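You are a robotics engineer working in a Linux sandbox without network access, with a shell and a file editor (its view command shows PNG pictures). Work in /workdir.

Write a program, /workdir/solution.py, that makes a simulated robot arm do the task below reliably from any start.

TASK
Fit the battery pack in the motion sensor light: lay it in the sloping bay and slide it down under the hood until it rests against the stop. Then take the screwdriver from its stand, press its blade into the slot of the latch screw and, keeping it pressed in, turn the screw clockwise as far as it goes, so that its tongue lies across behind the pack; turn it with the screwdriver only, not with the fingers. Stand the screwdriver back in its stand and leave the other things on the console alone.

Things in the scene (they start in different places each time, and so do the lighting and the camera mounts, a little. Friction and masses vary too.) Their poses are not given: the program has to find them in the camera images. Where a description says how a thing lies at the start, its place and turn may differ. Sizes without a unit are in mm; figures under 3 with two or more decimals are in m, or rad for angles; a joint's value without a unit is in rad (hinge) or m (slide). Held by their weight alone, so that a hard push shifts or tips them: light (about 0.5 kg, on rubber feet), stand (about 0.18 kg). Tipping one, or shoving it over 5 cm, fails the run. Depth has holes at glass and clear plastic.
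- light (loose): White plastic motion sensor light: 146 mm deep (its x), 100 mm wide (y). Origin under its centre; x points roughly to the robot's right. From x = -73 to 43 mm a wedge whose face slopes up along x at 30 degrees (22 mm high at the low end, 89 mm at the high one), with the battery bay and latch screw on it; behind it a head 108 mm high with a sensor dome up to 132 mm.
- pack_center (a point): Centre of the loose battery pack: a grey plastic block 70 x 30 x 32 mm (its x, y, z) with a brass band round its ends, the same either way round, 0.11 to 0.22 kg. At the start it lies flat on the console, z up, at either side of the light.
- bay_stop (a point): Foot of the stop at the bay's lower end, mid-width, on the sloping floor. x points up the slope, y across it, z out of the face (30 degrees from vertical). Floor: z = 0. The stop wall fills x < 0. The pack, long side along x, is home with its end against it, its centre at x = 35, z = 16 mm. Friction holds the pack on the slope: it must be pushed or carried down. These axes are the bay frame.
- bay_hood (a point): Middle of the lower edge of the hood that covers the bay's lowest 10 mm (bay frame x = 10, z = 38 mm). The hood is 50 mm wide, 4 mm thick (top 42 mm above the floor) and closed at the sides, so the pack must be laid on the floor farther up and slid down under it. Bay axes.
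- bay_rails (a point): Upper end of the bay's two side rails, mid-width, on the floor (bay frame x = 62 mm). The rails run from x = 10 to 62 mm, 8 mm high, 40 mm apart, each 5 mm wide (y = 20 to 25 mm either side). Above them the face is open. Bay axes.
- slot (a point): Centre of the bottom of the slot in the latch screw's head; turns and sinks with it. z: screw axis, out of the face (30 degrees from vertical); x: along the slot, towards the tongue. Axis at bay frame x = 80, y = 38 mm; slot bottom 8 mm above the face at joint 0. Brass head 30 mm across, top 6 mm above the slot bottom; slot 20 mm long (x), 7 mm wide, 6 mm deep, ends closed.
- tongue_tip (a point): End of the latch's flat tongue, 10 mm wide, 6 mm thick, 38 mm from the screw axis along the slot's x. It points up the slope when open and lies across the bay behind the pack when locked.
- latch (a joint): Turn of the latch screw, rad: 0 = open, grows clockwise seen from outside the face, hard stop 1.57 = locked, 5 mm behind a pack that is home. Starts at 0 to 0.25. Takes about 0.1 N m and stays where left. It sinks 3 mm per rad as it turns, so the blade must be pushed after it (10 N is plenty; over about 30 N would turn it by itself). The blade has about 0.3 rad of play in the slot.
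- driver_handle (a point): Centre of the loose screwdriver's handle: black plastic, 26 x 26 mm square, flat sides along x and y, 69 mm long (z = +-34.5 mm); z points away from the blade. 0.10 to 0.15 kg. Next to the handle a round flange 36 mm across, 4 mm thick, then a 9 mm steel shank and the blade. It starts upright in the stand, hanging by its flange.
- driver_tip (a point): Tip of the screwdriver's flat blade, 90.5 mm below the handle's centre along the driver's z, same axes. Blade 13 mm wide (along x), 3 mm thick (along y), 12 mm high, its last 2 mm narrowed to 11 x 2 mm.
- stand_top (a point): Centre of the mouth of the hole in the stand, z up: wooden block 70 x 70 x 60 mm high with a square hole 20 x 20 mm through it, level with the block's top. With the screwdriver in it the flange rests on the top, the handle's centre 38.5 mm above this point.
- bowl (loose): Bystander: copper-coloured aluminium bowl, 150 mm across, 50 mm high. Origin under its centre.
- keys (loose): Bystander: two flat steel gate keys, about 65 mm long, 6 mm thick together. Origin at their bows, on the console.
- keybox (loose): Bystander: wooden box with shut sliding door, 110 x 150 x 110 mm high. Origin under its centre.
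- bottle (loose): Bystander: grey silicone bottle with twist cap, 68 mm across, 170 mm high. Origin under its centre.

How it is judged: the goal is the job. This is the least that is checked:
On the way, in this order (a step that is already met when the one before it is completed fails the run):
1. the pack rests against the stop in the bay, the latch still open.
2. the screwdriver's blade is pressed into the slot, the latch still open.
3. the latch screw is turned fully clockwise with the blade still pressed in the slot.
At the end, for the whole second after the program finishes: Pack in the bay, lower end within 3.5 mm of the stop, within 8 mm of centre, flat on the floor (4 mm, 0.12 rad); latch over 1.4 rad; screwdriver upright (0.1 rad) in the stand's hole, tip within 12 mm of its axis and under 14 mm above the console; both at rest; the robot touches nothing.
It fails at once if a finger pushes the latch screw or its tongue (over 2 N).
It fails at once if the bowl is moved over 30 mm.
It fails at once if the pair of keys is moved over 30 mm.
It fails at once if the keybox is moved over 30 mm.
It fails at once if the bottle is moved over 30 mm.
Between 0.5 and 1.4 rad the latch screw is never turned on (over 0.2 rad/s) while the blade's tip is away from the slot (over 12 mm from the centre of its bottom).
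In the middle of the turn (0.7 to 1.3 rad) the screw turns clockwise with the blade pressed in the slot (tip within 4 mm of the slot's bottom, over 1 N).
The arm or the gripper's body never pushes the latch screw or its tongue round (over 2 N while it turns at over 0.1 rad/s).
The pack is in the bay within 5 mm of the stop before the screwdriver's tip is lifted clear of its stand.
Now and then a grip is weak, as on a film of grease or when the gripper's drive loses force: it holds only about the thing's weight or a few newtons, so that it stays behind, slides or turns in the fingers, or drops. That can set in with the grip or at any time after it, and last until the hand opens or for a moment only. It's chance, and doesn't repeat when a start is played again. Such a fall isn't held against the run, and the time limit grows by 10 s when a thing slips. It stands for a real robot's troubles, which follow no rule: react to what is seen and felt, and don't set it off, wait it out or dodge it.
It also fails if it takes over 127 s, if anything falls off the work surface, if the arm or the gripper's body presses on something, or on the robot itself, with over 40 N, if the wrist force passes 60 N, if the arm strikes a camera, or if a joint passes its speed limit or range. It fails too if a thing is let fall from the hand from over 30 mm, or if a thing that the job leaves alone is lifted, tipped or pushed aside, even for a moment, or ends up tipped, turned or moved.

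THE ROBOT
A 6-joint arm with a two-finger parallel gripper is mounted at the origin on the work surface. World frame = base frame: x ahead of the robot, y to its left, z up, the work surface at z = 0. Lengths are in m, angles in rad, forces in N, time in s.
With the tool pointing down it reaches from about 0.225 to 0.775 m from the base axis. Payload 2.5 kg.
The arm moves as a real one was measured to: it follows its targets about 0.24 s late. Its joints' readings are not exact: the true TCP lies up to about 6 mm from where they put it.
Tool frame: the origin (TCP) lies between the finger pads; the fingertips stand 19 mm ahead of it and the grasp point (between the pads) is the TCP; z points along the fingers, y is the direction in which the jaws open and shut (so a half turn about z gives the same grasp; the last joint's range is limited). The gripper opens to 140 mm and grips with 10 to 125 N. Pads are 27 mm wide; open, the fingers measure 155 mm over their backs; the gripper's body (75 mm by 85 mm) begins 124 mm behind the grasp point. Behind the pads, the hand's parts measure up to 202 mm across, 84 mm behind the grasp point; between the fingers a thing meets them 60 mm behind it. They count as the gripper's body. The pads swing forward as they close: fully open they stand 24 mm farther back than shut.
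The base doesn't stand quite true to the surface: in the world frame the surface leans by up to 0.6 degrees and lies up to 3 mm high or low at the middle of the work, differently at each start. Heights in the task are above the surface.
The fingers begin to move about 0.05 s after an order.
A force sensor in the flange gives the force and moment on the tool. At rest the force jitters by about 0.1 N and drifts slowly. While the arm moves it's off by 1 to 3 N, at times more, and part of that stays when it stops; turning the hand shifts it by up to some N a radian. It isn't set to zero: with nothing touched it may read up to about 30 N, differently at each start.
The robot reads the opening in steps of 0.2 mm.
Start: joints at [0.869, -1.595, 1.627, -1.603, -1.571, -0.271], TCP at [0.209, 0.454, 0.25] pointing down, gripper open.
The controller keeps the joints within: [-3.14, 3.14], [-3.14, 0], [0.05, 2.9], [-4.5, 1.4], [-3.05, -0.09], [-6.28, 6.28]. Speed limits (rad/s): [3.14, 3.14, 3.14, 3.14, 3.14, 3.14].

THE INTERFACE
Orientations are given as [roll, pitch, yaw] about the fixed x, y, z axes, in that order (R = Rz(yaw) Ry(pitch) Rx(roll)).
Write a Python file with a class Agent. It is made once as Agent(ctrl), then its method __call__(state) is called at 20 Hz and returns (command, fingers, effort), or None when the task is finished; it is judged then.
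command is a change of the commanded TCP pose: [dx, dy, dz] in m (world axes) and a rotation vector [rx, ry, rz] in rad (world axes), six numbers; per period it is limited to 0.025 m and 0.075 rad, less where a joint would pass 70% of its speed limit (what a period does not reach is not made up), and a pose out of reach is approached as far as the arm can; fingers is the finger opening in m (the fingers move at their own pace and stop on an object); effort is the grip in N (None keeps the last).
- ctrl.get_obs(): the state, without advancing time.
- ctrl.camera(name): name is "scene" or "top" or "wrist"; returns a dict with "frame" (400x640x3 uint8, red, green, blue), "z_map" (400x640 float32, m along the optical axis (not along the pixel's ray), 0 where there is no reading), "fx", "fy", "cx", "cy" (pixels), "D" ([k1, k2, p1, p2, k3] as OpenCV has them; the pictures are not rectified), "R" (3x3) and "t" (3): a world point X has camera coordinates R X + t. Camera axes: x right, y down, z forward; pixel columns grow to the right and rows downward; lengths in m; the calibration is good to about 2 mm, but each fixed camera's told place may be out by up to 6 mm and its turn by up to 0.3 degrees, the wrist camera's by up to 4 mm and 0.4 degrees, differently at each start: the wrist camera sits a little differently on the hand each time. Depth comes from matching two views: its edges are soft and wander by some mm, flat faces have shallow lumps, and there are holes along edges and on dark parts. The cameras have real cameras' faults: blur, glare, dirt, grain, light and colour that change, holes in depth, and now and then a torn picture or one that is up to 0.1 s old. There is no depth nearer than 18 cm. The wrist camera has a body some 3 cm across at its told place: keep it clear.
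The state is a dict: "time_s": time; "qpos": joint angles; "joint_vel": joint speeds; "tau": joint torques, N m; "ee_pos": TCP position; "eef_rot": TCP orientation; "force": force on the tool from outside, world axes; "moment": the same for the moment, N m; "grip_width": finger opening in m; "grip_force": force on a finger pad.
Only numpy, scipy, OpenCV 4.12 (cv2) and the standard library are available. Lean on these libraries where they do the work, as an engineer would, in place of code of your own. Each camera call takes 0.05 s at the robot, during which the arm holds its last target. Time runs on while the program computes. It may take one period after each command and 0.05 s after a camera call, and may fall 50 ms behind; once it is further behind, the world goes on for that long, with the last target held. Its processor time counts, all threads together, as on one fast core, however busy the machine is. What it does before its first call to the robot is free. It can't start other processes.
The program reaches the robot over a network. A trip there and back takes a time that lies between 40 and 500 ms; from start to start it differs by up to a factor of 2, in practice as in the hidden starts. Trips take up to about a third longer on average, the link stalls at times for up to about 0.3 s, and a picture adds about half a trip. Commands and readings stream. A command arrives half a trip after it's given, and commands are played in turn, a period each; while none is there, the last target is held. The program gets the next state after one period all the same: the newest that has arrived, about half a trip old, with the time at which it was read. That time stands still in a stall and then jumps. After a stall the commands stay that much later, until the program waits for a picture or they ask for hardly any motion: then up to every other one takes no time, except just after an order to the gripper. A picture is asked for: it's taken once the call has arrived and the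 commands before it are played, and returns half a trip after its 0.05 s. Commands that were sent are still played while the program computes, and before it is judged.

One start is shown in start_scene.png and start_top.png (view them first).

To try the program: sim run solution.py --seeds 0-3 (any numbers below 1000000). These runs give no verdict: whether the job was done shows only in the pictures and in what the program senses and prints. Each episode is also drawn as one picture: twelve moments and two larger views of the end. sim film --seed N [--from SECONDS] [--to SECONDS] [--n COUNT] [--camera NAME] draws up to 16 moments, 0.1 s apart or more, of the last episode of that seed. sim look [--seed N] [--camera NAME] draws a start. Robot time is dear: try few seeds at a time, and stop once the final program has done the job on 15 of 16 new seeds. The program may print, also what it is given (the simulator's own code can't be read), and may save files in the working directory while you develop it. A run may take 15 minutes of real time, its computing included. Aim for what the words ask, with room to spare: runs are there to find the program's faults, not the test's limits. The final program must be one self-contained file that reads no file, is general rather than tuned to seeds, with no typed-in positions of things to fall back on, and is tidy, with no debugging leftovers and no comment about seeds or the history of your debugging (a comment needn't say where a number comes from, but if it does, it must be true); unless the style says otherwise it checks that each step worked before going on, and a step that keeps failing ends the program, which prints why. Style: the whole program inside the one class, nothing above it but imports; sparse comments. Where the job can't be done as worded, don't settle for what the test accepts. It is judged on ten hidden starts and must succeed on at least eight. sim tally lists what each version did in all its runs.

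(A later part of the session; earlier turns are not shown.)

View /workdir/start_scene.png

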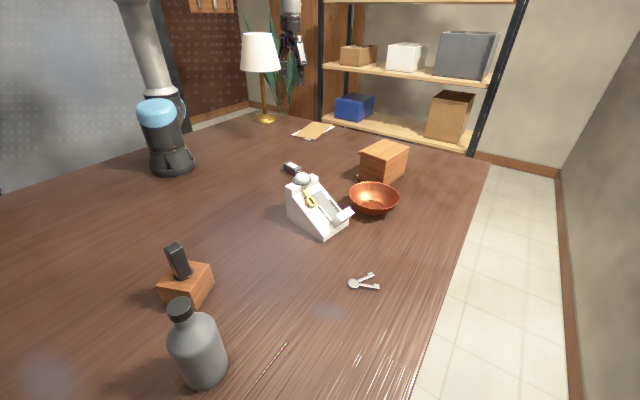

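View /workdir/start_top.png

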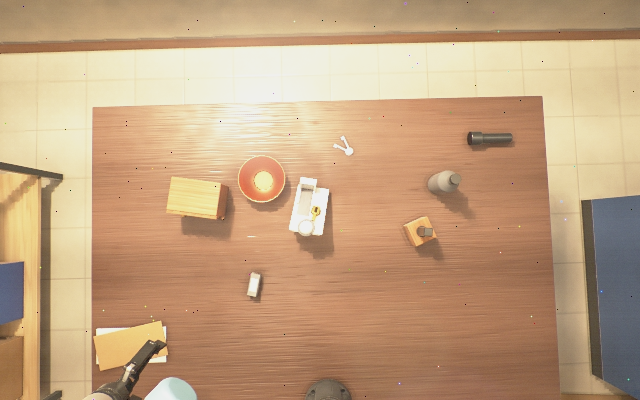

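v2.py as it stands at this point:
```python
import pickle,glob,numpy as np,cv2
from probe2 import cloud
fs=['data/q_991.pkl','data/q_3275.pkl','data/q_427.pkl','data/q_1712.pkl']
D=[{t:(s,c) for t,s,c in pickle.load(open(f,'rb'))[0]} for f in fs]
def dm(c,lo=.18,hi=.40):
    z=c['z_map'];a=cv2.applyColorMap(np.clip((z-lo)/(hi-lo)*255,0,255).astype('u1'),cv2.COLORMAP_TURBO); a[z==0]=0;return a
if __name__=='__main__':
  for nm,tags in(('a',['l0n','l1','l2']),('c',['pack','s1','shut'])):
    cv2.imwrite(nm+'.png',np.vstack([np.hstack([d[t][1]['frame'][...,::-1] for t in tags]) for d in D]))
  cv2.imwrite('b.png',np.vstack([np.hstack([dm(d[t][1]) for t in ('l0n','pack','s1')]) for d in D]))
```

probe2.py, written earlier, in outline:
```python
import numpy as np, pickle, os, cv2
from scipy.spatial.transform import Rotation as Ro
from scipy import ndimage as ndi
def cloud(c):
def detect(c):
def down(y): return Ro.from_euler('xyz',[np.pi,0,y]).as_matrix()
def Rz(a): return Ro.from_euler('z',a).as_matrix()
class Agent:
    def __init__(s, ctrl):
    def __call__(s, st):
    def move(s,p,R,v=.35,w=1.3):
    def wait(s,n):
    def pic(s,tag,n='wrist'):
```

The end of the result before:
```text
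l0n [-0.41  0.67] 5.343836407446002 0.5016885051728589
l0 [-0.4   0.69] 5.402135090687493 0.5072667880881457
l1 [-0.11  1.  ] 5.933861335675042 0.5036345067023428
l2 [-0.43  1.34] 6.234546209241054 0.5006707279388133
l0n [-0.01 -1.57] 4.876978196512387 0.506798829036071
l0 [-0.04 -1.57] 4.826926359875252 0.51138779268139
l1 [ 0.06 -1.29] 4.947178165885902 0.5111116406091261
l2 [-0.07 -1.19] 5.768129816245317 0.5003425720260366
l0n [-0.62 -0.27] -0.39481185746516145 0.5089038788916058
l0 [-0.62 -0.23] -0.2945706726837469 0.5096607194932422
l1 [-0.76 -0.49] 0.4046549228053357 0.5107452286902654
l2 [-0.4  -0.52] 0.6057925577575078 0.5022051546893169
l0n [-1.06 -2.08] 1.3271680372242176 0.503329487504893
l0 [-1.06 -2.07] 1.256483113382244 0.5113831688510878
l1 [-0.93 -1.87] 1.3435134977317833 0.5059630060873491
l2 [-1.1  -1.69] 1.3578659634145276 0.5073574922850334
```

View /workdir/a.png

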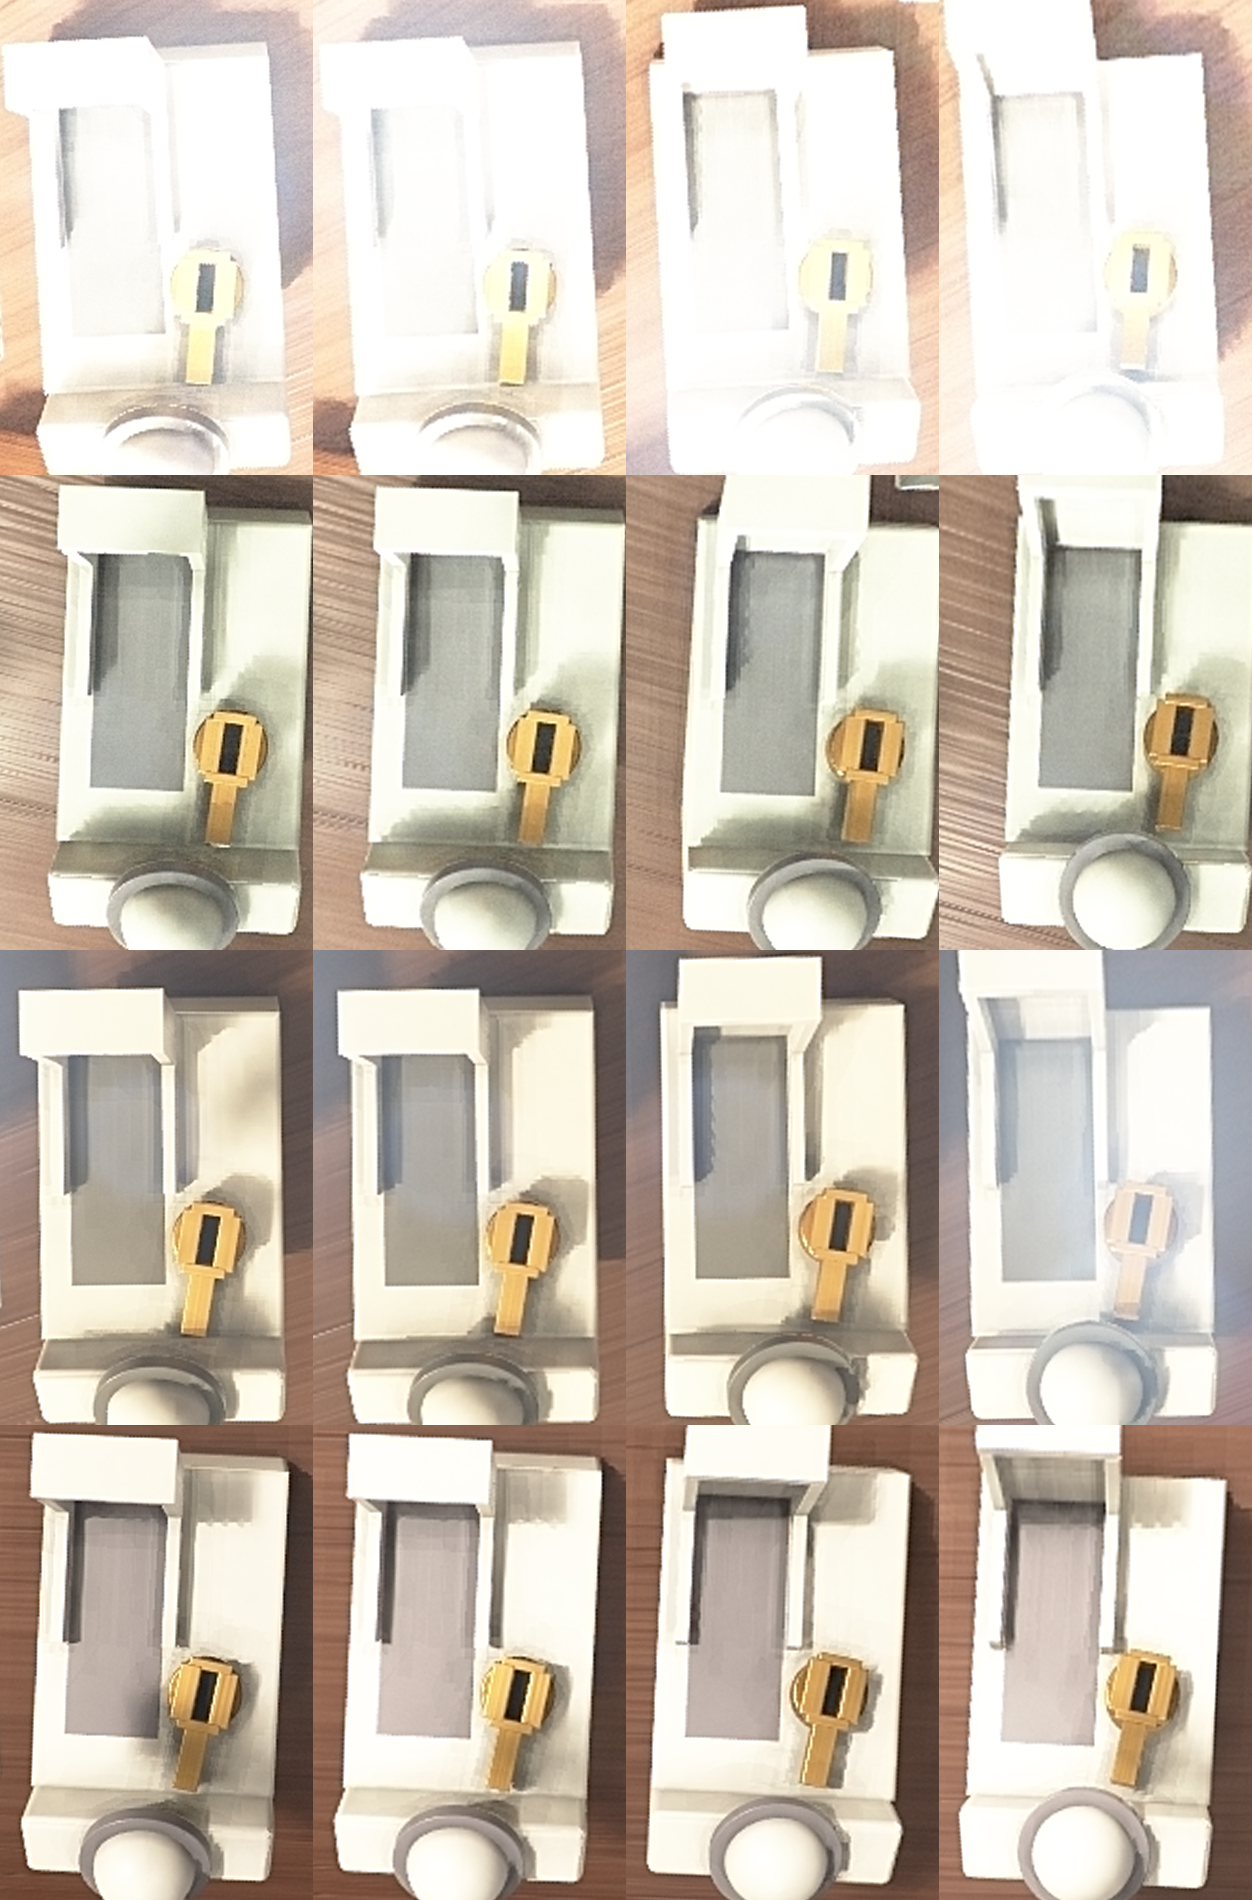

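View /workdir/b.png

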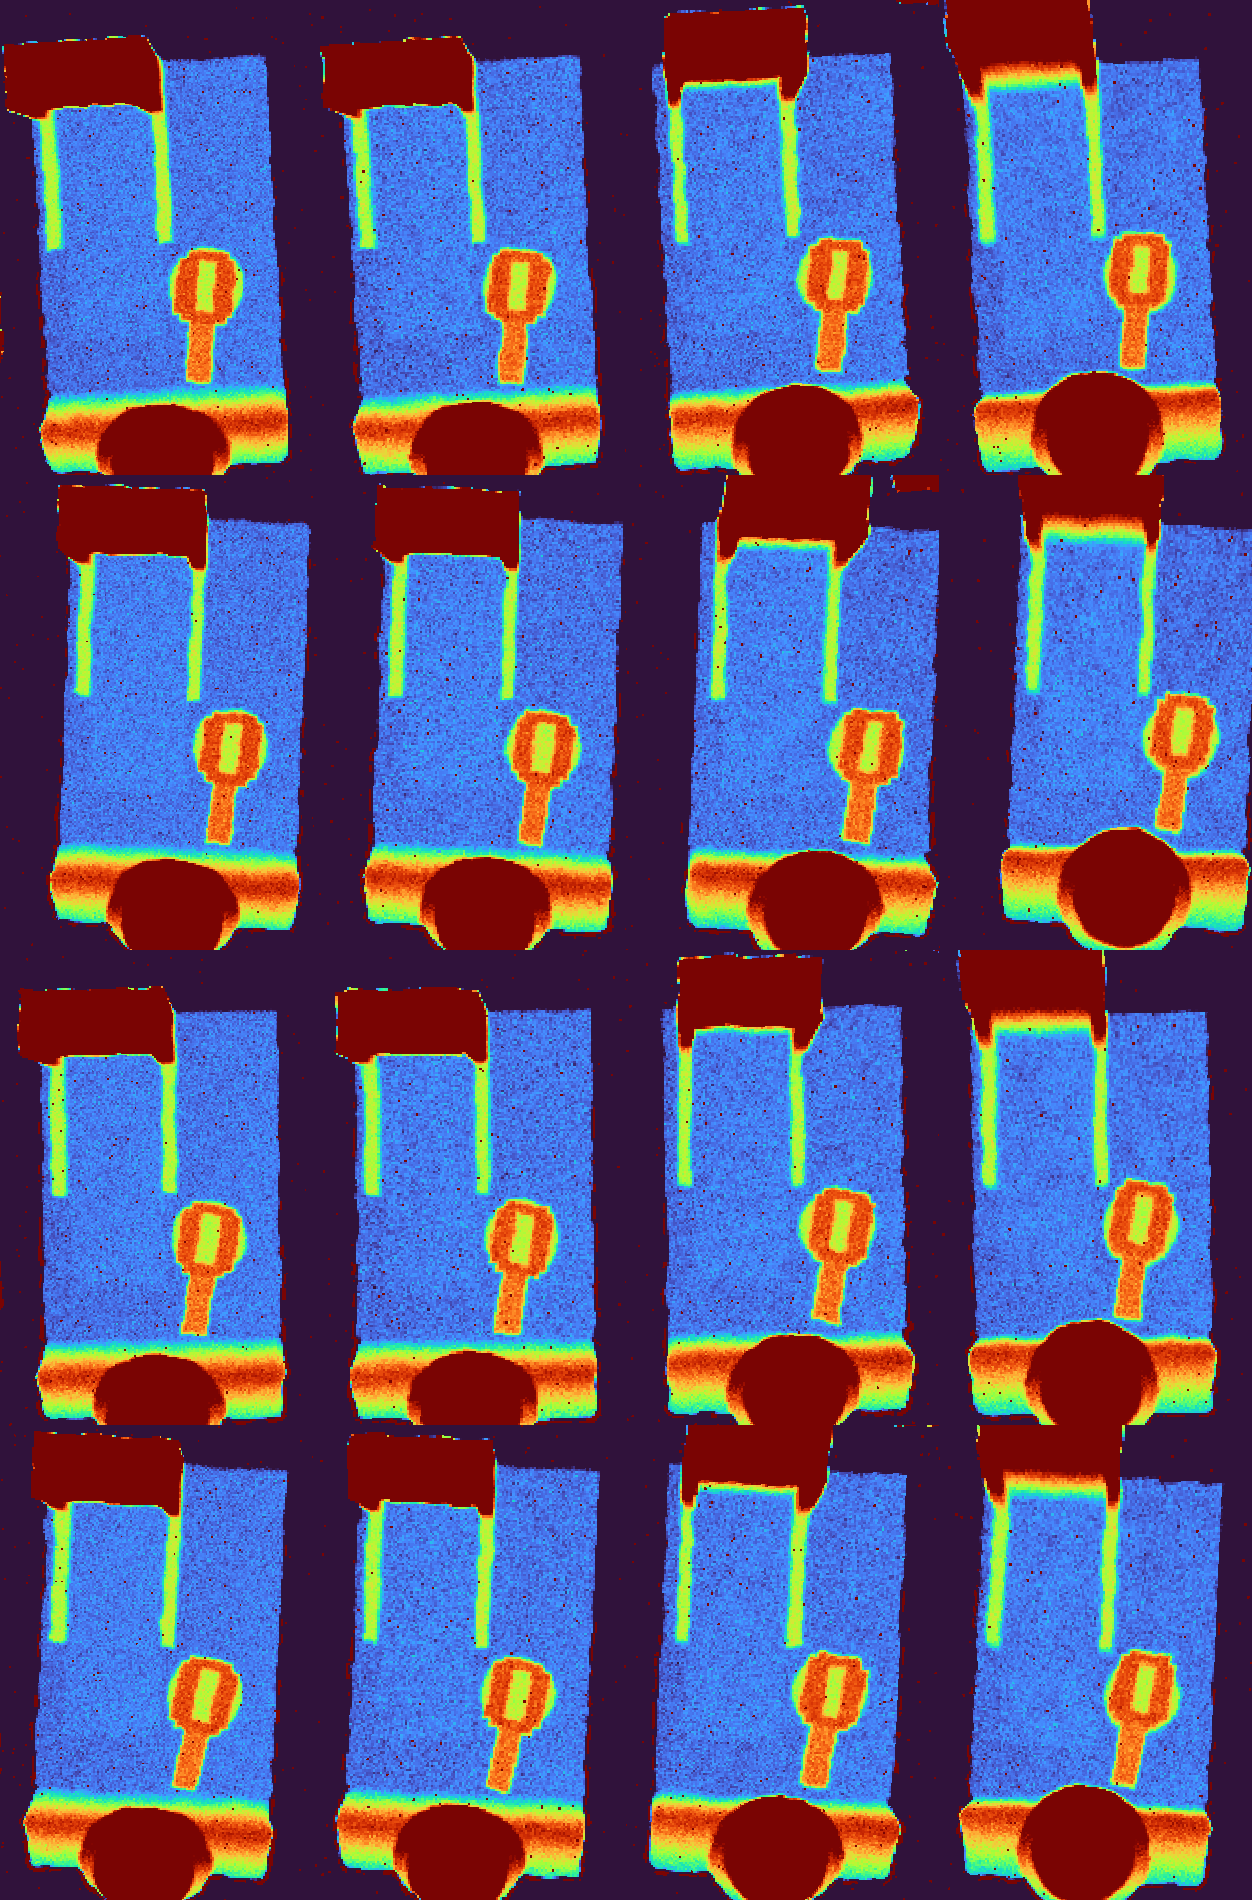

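```bash
cd /workdir; cat > v4.py <<'E'
from v2 import *
from probe2 import detect,Rz,Ro
from scipy.optimize import least_squares
np.set_printoptions(precision=2,suppress=True)
def box(p,cx,cy,hx,hy): return np.maximum(abs(p[:,0]-cx)-hx,abs(p[:,1]-cy)-hy)
def loc(p,x,y,a): c,s=np.cos(a),np.sin(a); return (p-[x,y])@np.array([[c,-s],[s,c]])
acc=[];accl=[]
for d in D:
    (x,y),a=detect(d['top'][1])['light']
    for t in('l0n','l0','l1','l2'):
        B=Rz(a)@Ro.from_euler('y',-np.pi/6).as_matrix(); o=np.r_[x,y,0]+Rz(a)@[-.064,-.016,.027]
        c=d[t][1];X=cloud(c)[c['z_map']>0];Q=(X-o)@B
        m=(Q[...,0]>15e-3)&(Q[...,0]<.115)&(Q[...,1]>-.03)&(Q[...,1]<.055)&(abs(Q[...,2])<.012)
        P=Q[m];k=np.ones(len(P),bool);A=np.c_[P[:,:2],np.ones(len(P))]
        for th in(.004,.002,.0015,.001):
            w=np.linalg.lstsq(A[k],P[k,2],rcond=None)[0];k=abs(A@w-P[:,2])<th
        o=o+B[:,2]*w[2];B=B@Ro.from_rotvec([w[1],-w[0],0]).as_matrix();Q=(X-o)@B*1e3
        P=Q[(Q[:,0]>18)&(Q[:,0]<118)&(abs(Q[:,1]-18)<55)&(Q[:,2]>-3)&(Q[:,2]<18)]
        def r(v,s):
            p=loc(P[:,:2],*v[:3]);l=loc(p,80,38,-v[3])
            sd=np.minimum(np.minimum(box(abs(p),36,22.5,26,2.5),np.hypot(*l.T)-15),box(l,19,0,19,5))
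            return .5-.5*np.tanh(sd/s)-(P[:,2]>4)
        v=[0,0,0,.1]
        for s in(5,2,1): v=least_squares(r,v,args=(s,),x_scale=[1,1,.02,.05]).x
        q=np.c_[loc(Q[:,:2],*v[:3]),Q[:,2]];acc.append(q);accl.append(np.c_[loc(q[:,:2],80,38,-v[3]),q[:,2]+3*v[3]])
        sl=o+B@np.r_[loc(np.array([[80,38.]]),0,0,-v[2])[0]+v[:2],8]/1e3
        st=d[t][0];Rt=Ro.from_euler('xyz',st['eef_rot']).as_matrix();F=(X-st['ee_pos'])@Rt*1e3
        F=F[(abs(F[:,0])<22)&(abs(abs(F[:,1])-73)<12)&(F[:,2]<12)&(F[:,2]>-40)]
        org=o+B@np.r_[v[:2],0]/1e3
        print(t,v,sl*1e3,'stop',Rz(a).T@(org-np.r_[x,y,0])*1e3,'fz',np.percentile(F[:,2],[90,97,99]),'fy',(np.median(F[F[:,1]>0,1])+np.median(F[F[:,1]<0,1]))/2, 'fx',np.percentile(F[:,0],90),Rt.T@(sl-st['ee_pos'])*1e3)
def img(q,x0,x1,y0,y1,res,lo,hi,k):
    q=q[(q[:,0]>x0)&(q[:,0]<x1)&(q[:,1]>y0)&(q[:,1]<y1)&(q[:,2]>-6)]
    b=[np.arange(x0,x1+.01,res),np.arange(y0,y1+.01,res)]
    n=np.histogram2d(q[:,0],q[:,1],b)[0];h=np.histogram2d(q[:,0],q[:,1],b,weights=q[:,2])[0]/np.maximum(n,1)
    a=cv2.applyColorMap(np.clip((h-lo)/(hi-lo)*255,0,255).astype('u1'),cv2.COLORMAP_TURBO);a[n==0]=0
    a=cv2.resize(a,None,fx=k,fy=k,interpolation=cv2.INTER_NEAREST);g=int(10/res*k);a[::g]=255;a[:,::g]=255
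    return a,h
a,h=img(np.vstack(acc),-30,180,-50,80,1,-3,45,5);b,h2=img(np.vstack(accl),-30,54,-30,30,.5,-1,17,6.25)
cv2.imwrite('a.png',np.hstack([a,b[:1050]]))
print(h2[60,20:100:2],h2[20:150:2,60],h2[20:150:2,72],h[:,50][10:45],h[:,68][140:210],sep='\n')
E
python3 v4.py
```

View /workdir/a.png

```text
l0n [11.13 -6.    0.05  0.15] [526.36  26.23  82.93] stop [-57.01 -21.99  37.14] fz [-10.94   0.64   5.9 ] fy 1.5916622708581585 fx 10.56236098399709 [-7.26 -5.78 43.17]
l0 [10.71 -6.13  0.06  0.14] [526.77  26.1   82.77] stop [-57.38 -22.13  36.95] fz [-11.13  -2.84   5.09] fy 1.7167234339106514 fx 10.410384469343681 [-6.78 -5.87 83.16]
l1 [ 7.37 -4.35  0.05  0.12] [528.81  23.13  81.61] stop [-60.24 -20.35  35.23] fz [-11.37  -4.23   6.61] fy 1.6763853221628935 fx 10.73269216809599 [ 4.2  -3.41 83.13]
l2 [ 6.51 -7.73  0.05  0.13] [531.12  26.13  81.42] stop [-61.17 -23.73  35.13] fz [-11.17  -3.02   6.87] fy 1.6184934442293937 fx 10.505491082401926 [ 2.74  7.94 83.1 ]
l0n [ 2.29 10.79 -0.04  0.09] [635.73 -17.45  79.91] stop [-64.89  -5.21  33.13] fz [-10.14  -1.09   5.45] fy -1.954331264769678 fx 11.267744613364071 [-2.07  3.97 44.49]
l0 [ 2.3  10.81 -0.04  0.09] [635.68 -17.48  79.86] stop [-64.88  -5.19  33.14] fz [-10.54  -2.73   3.25] fy -1.9742256204049013 fx 11.019093805249486 [-2.08  3.99 84.55]
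l1 [ 2.33 15.61 -0.04  0.09] [637.11 -21.9   79.95] stop [-64.72  -0.39  32.92] fz [-10.14  -2.1    2.87] fy -2.0655609209044528 fx 11.28005073066008 [-8.62 -2.16 84.45]
l2 [-2.18 15.73 -0.04  0.1 ] [641.17 -20.54  78.46] stop [-69.11  -0.27  31.49] fz [-10.4   -3.     5.52] fy -2.076650334691408 fx 11.196565111511221 [-2.37 -8.6  84.38]
l0n [10.46 -1.74  0.01  0.18] [610.23  14.79  78.54] stop [-55.23 -17.74  32.72] fz [-9.64 -3.01  4.95] fy 1.3801040068240056 fx 10.277592371634793 [-9.32 -4.76 48.6 ]
l0 [ 9.89 -1.32  0.01  0.18] [610.58  14.54  78.42] stop [-55.76 -17.32  32.5 ] fz [-10.09  -3.72   4.77] fy 1.3366593268811755 fx 10.143720418952451 [-8.86 -4.68 88.55]
l1 [ 5.98 -0.19  0.01  0.15] [613.66  11.7   77.11] stop [-59.66 -16.19  31.44] fz [-9.98 -3.63  5.3 ] fy 1.3100211120862753 fx 10.211001991391505 [ 3.19 -4.76 88.42]
l2 [ 5.04 -4.58  0.01  0.16] [616.18  15.65  76.86] stop [-60.41 -20.58  30.87] fz [-9.66 -2.84  7.1 ] fy 1.313268341144429 fx 10.251866880238982 [ 3.88  7.81 88.37]
l0n [ 0.88  1.09 -0.05  0.16] [ 554.98 -122.68   76.55] stop [-65.37 -14.91  31.14] fz [-11.65  -3.82   2.93] fy 0.6532581784796392 fx 13.063041894312741 [-1.64 -6.34 47.91]
l0 [ 0.88  1.08 -0.05  0.16] [ 554.91 -122.57   76.52] stop [-65.34 -14.92  31.07] fz [-11.28  -0.26   5.76] fy 0.7648377387716181 fx 12.823873567337161 [-1.65 -6.44 87.96]
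l1 [-0.34  1.8  -0.05  0.14] [ 555.87 -122.76   76.09] stop [-66.25 -14.2   30.22] fz [-11.32  -3.     2.19] fy 0.6637009252721384 fx 13.12774555490382 [ 6.21 -0.65 88.01]
l2 [ 0.2   0.67 -0.05  0.16] [ 555.41 -121.84   76.31] stop [-65.89 -15.33  30.66] fz [-11.27  -1.79   5.2 ] fy 0.6235916760429774 fx 13.163178476033696 [ 1.12  7.14 87.95]
[ 0.66  0.7   0.38  0.76  1.13  5.9   6.8   8.24 10.44 11.96 14.36 14.4
 13.79 14.02 13.74 13.49 13.12  9.19  8.09  8.32  7.97  8.51  8.51 11.31
 12.45 13.77 13.87 13.78 13.91 13.93 12.64 11.9   8.93  7.91  6.94  3.23
  0.1   0.26  0.43  0.62]
[-0.06  0.24  1.98  0.3   0.45  5.3  11.33 13.61 13.84 12.59 10.75  8.47
  7.96  8.46  8.43  7.34  8.47  8.25  8.36  7.96  7.97  8.54  8.37  8.64
  7.69  8.07  8.2   7.75  8.09 10.03 11.89 14.08 13.73 13.27 13.66 12.63
 12.67 12.77 12.85 13.08 13.34 12.77 12.65 12.12 12.62 12.85 12.78 12.66
 12.8  12.89 12.8  12.8  12.91 12.79 12.82 12.62 12.9  11.01  7.8   1.06
  2.38  2.3   0.81  2.35  3.66]
[ 0.04  0.94  0.22  0.43  0.54  0.36 10.96 13.25 14.28 14.05 13.73 13.82
 14.04 13.66 13.73 14.01 13.52 14.6  14.02 13.55 13.87 13.84 13.95 13.94
 13.68 13.79 13.33 14.2  13.64 13.77 14.13 13.98 14.05  8.49  9.79  4.1
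  3.67  1.03  0.42  0.69  0.53  0.56  0.92  1.08  2.32  1.86  1.17  1.41
  0.94  0.57  0.5   1.12 -0.17  0.64  1.46  2.53  2.53  2.13  1.51  0.11
  0.34  0.98  1.75  3.01  4.63]
[10.83  0.    0.    0.   36.92 31.85 35.31 38.25 40.72 41.05 41.54 41.71
 41.75 41.44 41.5  41.89 41.61 41.68 39.76 21.53 20.02 32.69 28.49 33.45
 27.94 20.82 23.24 24.95 24.58 26.15 12.47 -0.17 -0.11 -0.28  0.06]
[ -0.26  -0.16   0.07  -0.14   0.02   0.23  -0.2    0.34   1.08   1.01
  -0.07   0.35  11.62  14.71  16.78  18.41  25.98  25.81  25.01  24.53
  24.67  25.44  26.45  27.3   28.37  28.98  29.66  30.27  30.63  31.28
  31.33  32.01  32.31  32.15  32.2   32.4   32.5   32.1   32.16  32.11
  31.86  31.68  31.57  31.32  30.67  30.43  29.72  29.12  28.16  27.46
  26.43  25.9   27.62  23.35  20.85  16.26  10.26   2.24  -0.28   3.08
  69.33 100.58   1.93  -1.15   0.     0.     0.     0.     0.    27.92]
```

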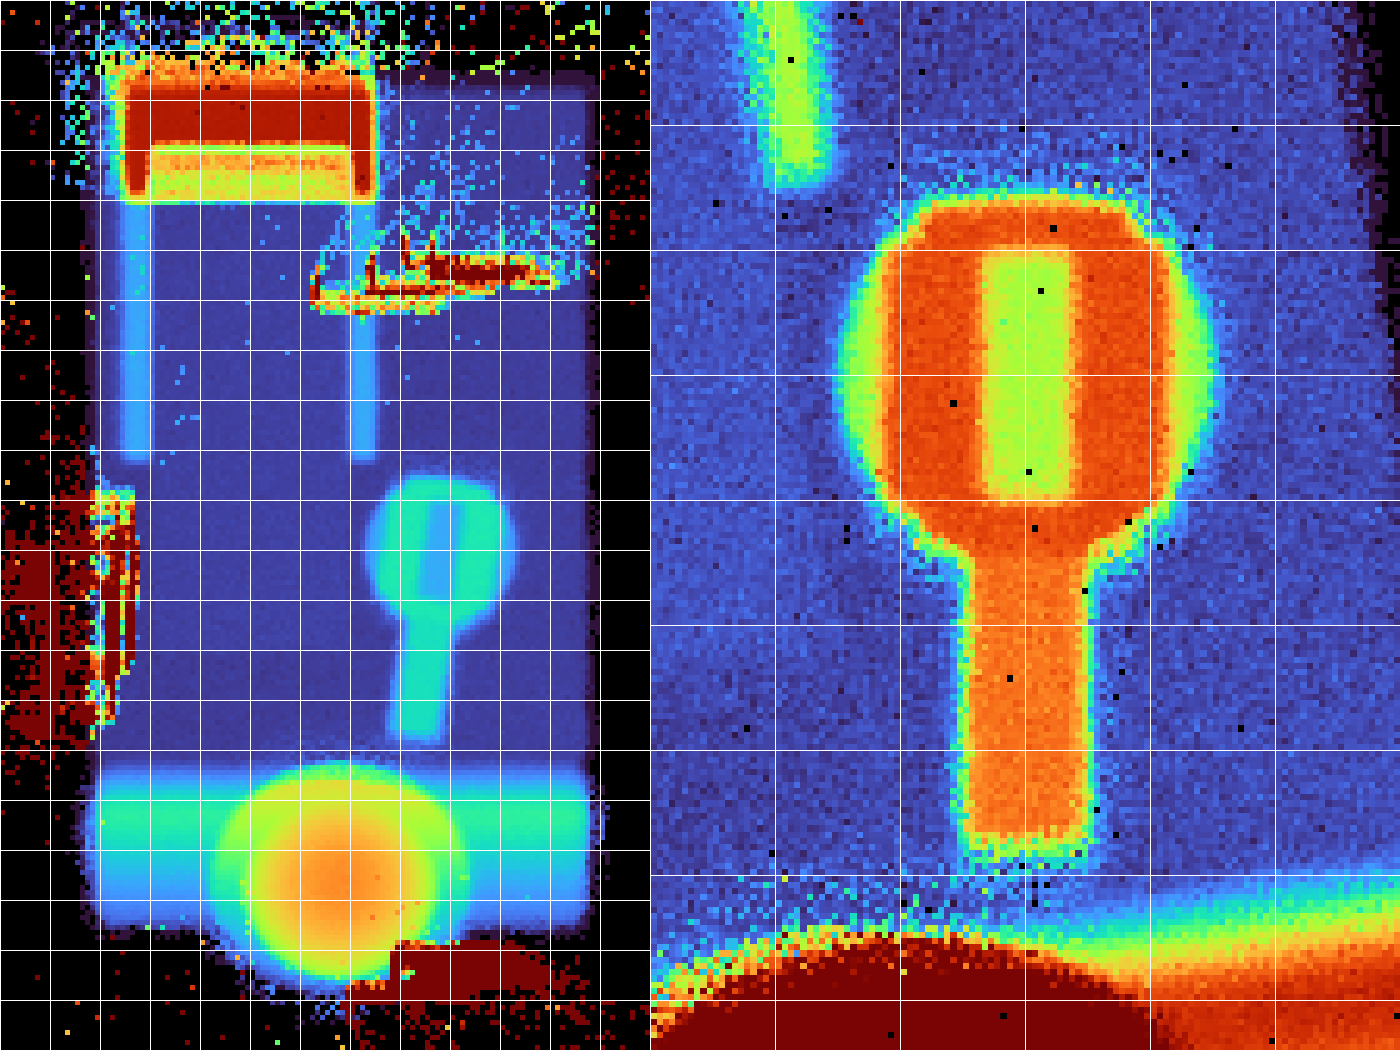

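```bash
cd /workdir; cat > v5.py <<'E'
from v2 import *
from probe2 import detect,Rz,Ro
np.set_printoptions(precision=2,suppress=True,linewidth=200)
L=[(t,*d[t]) for d in D for t in('start','l0','s1')]+[('p',d['st'],d['wrist']) for d in [pickle.load(open(f,'rb')) for f in sorted(glob.glob('data/p*.pkl'))]]
im=[]
for t,st,c in L:
    X=cloud(c)[c['z_map']>0];Rt=Ro.from_euler('xyz',st['eef_rot']).as_matrix();F=(X-st['ee_pos'])@Rt*1e3
    F=F[(abs(F[:,0])<22)&(abs(abs(F[:,1])-73)<12)&(F[:,2]<12)&(F[:,2]>-40)]
    a=np.zeros((330,300,3),'u1')
    for p in F:
        col=(0,255,0) if p[1]>0 else (0,0,255)
        a[int((p[2]+40)*4),int((p[0]+22)*4)]=col
        a[int((p[2]+40)*4),int((abs(p[1])-61)*4)+190]=col
        a[220+int((abs(p[1])-61)*4),int((p[0]+22)*4)]=col
    im.append(a)
    inner=F[(abs(F[:,0])<6)&(F[:,2]<-12)]
    print(t,len(F),len(inner),np.median(inner[inner[:,1]>0,1]),np.median(inner[inner[:,1]<0,1]),np.percentile(F[(abs(F[:,0])<9),2],[50,80,90,95]))
cv2.imwrite('a.png',np.vstack([np.hstack(im[i:i+6]) for i in(0,6,12)]))
lg=pickle.load(open(fs[0],'rb'))[1]
for st,p,R,w in lg[14:70:2]: print(st['time_s'],p*1e3,st['ee_pos']*1e3,st['force'],st['moment'])
for st,p,R,w in lg[-42:]: print(st['time_s'],w,st['grip_width'],st['grip_force'])
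E
python3 v5.py
```

View /workdir/a.png

```text
start 1752 599 71.62148533968777 -68.15418492986485 [-23.78 -14.75 -11.49  -7.3 ]
l0 1802 637 71.65437808936025 -68.16993491662768 [-23.71 -14.69 -11.28  -7.32]
s1 1800 627 71.66044550546927 -68.32952169373466 [-23.87 -14.73 -11.26  -8.06]
start 1728 580 67.97408973431114 -72.31291912239021 [-22.55 -13.9  -10.27  -7.74]
l0 1757 584 68.09729199171183 -72.13222250128548 [-22.69 -14.1  -10.6   -7.2 ]
s1 1779 594 68.03728219016718 -72.17897658202324 [-22.5  -14.02 -10.69  -6.48]
start 1823 598 71.38083021322163 -68.52787797034907 [-22.31 -13.19 -10.18  -7.06]
l0 1841 603 71.34733040223483 -68.62386112148194 [-22.47 -13.4  -10.13  -7.7 ]
s1 1879 604 71.38113483263058 -68.5740240083163 [-22.63 -13.34  -9.69  -5.84]
start 1739 620 70.79133567625375 -69.39123839853099 [-24.09 -15.46 -12.07  -9.88]
l0 1707 596 70.70811701978948 -69.46017327469377 [-23.54 -15.15 -11.86  -9.43]
s1 1734 610 70.81589382857686 -69.33674233477825 [-23.59 -14.98 -11.75  -9.  ]
p 1834 591 71.38002166391061 -68.66108349793092 [-22.66 -13.59 -10.07  -6.76]
p 1716 609 70.82025373930755 -69.53280885336986 [-23.56 -15.15 -12.05  -9.81]
p 1768 612 71.72041841608825 -68.36438374727604 [-23.58 -14.84 -11.84  -9.58]
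p 1754 599 68.14803083580904 -72.24477702067225 [-22.71 -14.09 -10.93  -8.91]
p 1772 599 71.41291122455515 -68.24677381124391 [-23.19 -13.56 -10.28  -8.03]
p 1915 606 70.61380067424885 -69.35363007414372 [-22.32 -11.84  -7.98  -4.68]
0.9667 [209.76 451.59 250.2 ] [208.79 454.33 250.2 ] [ 2.88  4.38 -7.85] [ 0.11 -0.16 -0.06]
1.4583 [214.59 437.93 250.19] [208.79 454.33 250.2 ] [ 2.92  4.67 -8.44] [ 0.11 -0.16 -0.06]
1.5583 [223.28 413.32 250.19] [208.79 454.33 250.2 ] [ 2.86  4.6  -8.26] [ 0.11 -0.16 -0.06]
1.675 [234.86 380.52 250.18] [208.84 454.27 250.2 ] [ 2.68  5.02 -7.94] [ 0.14 -0.16 -0.06]
1.775 [246.45 347.71 250.17] [209.42 452.57 250.17] [ 2.7   6.48 -8.58] [ 0.2  -0.15 -0.06]
1.875 [258.04 314.91 250.16] [211.65 446.43 250.16] [ 2.23  6.83 -8.75] [ 0.3  -0.1  -0.05]
1.975 [269.62 282.1  250.15] [216.93 432.49 250.29] [ 2.42  6.16 -8.2 ] [ 0.32 -0.09 -0.06]
2.0583 [281.21 249.3  250.14] [223.92 414.36 250.53] [ 2.17  6.06 -8.55] [ 0.23 -0.1  -0.05]
2.1667 [292.79 216.5  250.13] [235.15 384.89 250.87] [ 2.09  5.94 -8.72] [ 0.18 -0.14 -0.06]
2.275 [304.38 183.69 250.12] [247.44 351.94 251.06] [ 3.01  6.31 -7.7 ] [ 0.14 -0.13 -0.05]
2.3667 [315.97 150.89 250.11] [257.77 323.47 251.07] [ 2.48  4.89 -9.09] [ 0.07 -0.18 -0.06]
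2.475 [327.55 118.08 250.1 ] [269.42 290.71 250.96] [ 2.77  5.36 -8.89] [ 0.12 -0.17 -0.06]
2.5583 [339.14  85.28 250.09] [278.72 264.79 250.85] [ 3.59  5.36 -7.69] [ 0.12 -0.18 -0.07]
2.675 [350.72  52.47 250.08] [292.05 227.68 250.68] [ 4.08  5.8  -8.59] [ 0.12 -0.19 -0.06]
2.7833 [362.31  19.67 250.07] [304.54 192.77 250.51] [  5.5    5.19 -10.29] [ 0.1  -0.19 -0.06]
2.875 [373.9  -13.13 250.06] [315.12 163.11 250.39] [ 4.9   4.8  -8.66] [ 0.11 -0.21 -0.07]
2.9583 [385.48 -45.94 250.05] [324.74 136.1  250.31] [ 3.88  5.01 -7.85] [ 0.08 -0.19 -0.06]
3.0833 [397.07 -78.74 250.04] [339.13  95.54 250.17] [ 5.07  6.03 -7.68] [ 0.09 -0.2  -0.07]
3.1833 [ 408.65 -111.55  250.03] [350.63  63.03 250.2 ] [ 4.42  3.8  -8.87] [ 0.06 -0.19 -0.06]
3.275 [ 420.24 -144.35  250.02] [361.15  33.17 250.26] [ 4.91  5.01 -7.5 ] [ 0.1  -0.2  -0.06]
3.3833 [ 431.83 -177.15  250.01] [373.57  -2.19 250.37] [ 5.1  4.7 -8.7] [ 0.09 -0.23 -0.07]
3.475 [ 440.52 -201.76  250.  ] [384.05 -32.18 250.5 ] [ 5.33  4.49 -8.81] [ 0.06 -0.21 -0.06]
3.5667 [ 445.34 -215.43  250.  ] [394.52 -62.22 250.65] [ 5.06  3.14 -8.06] [ 0.06 -0.2  -0.06]
3.675 [ 446.31 -218.16  247.14] [406.88 -97.79 250.84] [ 4.43  4.43 -8.46] [ 0.08 -0.22 -0.07]
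3.775 [ 446.31 -218.16  232.86] [ 418.24 -130.56  251.  ] [ 6.    3.1  -7.67] [ 0.01 -0.24 -0.07]
3.875 [ 446.31 -218.16  207.14] [ 428.59 -161.15  250.97] [ 7.    3.89 -8.08] [-0.06 -0.28 -0.07]
3.9833 [ 446.31 -218.16  172.86] [ 437.11 -187.5   250.65] [ 5.76  3.35 -7.11] [-0.11 -0.3  -0.07]
4.075 [ 446.31 -218.16  147.14] [ 441.63 -202.08  249.54] [ 6.73  2.55 -7.49] [-0.12 -0.29 -0.07]
22.4083 0.14 0.140008 0.0
22.45 0.14 0.140008 0.0
22.4833 0.14 0.140008 0.0
22.55 0 0.140008 0.0
23.0167 0 0.140008 0.0
23.0583 0 0.140008 0.0
23.1 0 0.140008 0.0
23.1583 0 0.140008 0.0
23.2167 0 0.140008 0.0
23.25 0 0.13588 0.0
23.2833 0 0.127968 0.0
23.3583 0 0.109392 0.0
23.4 0 0.0989 0.0
23.4583 0 0.08428000000000001 0.0
23.4917 0 0.07602400000000001 0.0
23.5583 0 0.059340000000000004 0.0
23.6083 0 0.046784 0.0
23.6583 0 0.0344 0.0
23.7167 0 0.019780000000000002 0.0
23.75 0 0.011352000000000001 0.0
23.8 0 0.001032 0.0
23.8417 0 0.0 0.0
23.9 0 0.0 0.0
23.9583 0 0.0 0.0
24.0167 0 0.0 0.0
24.0583 0 0.0 0.0
24.0583 0 0.0 0.0
24.0583 0 0.0 0.0
24.0583 0 0.0 0.0
24.0583 0 0.0 0.0
24.3083 0 0.0 0.0
24.35 0 0.0 0.0
24.4 0 0.0 0.0
24.4333 0 0.0 0.0
24.5 0 0.0 0.0
24.5583 0 0.0 0.0
24.6167 0 0.0 0.0
24.65 0 0.0 0.0
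24.7167 0 0.0 0.0
24.7667 0 0.0 0.0
24.8083 0 0.0 0.0
24.8583 0 0.0 0.0
```

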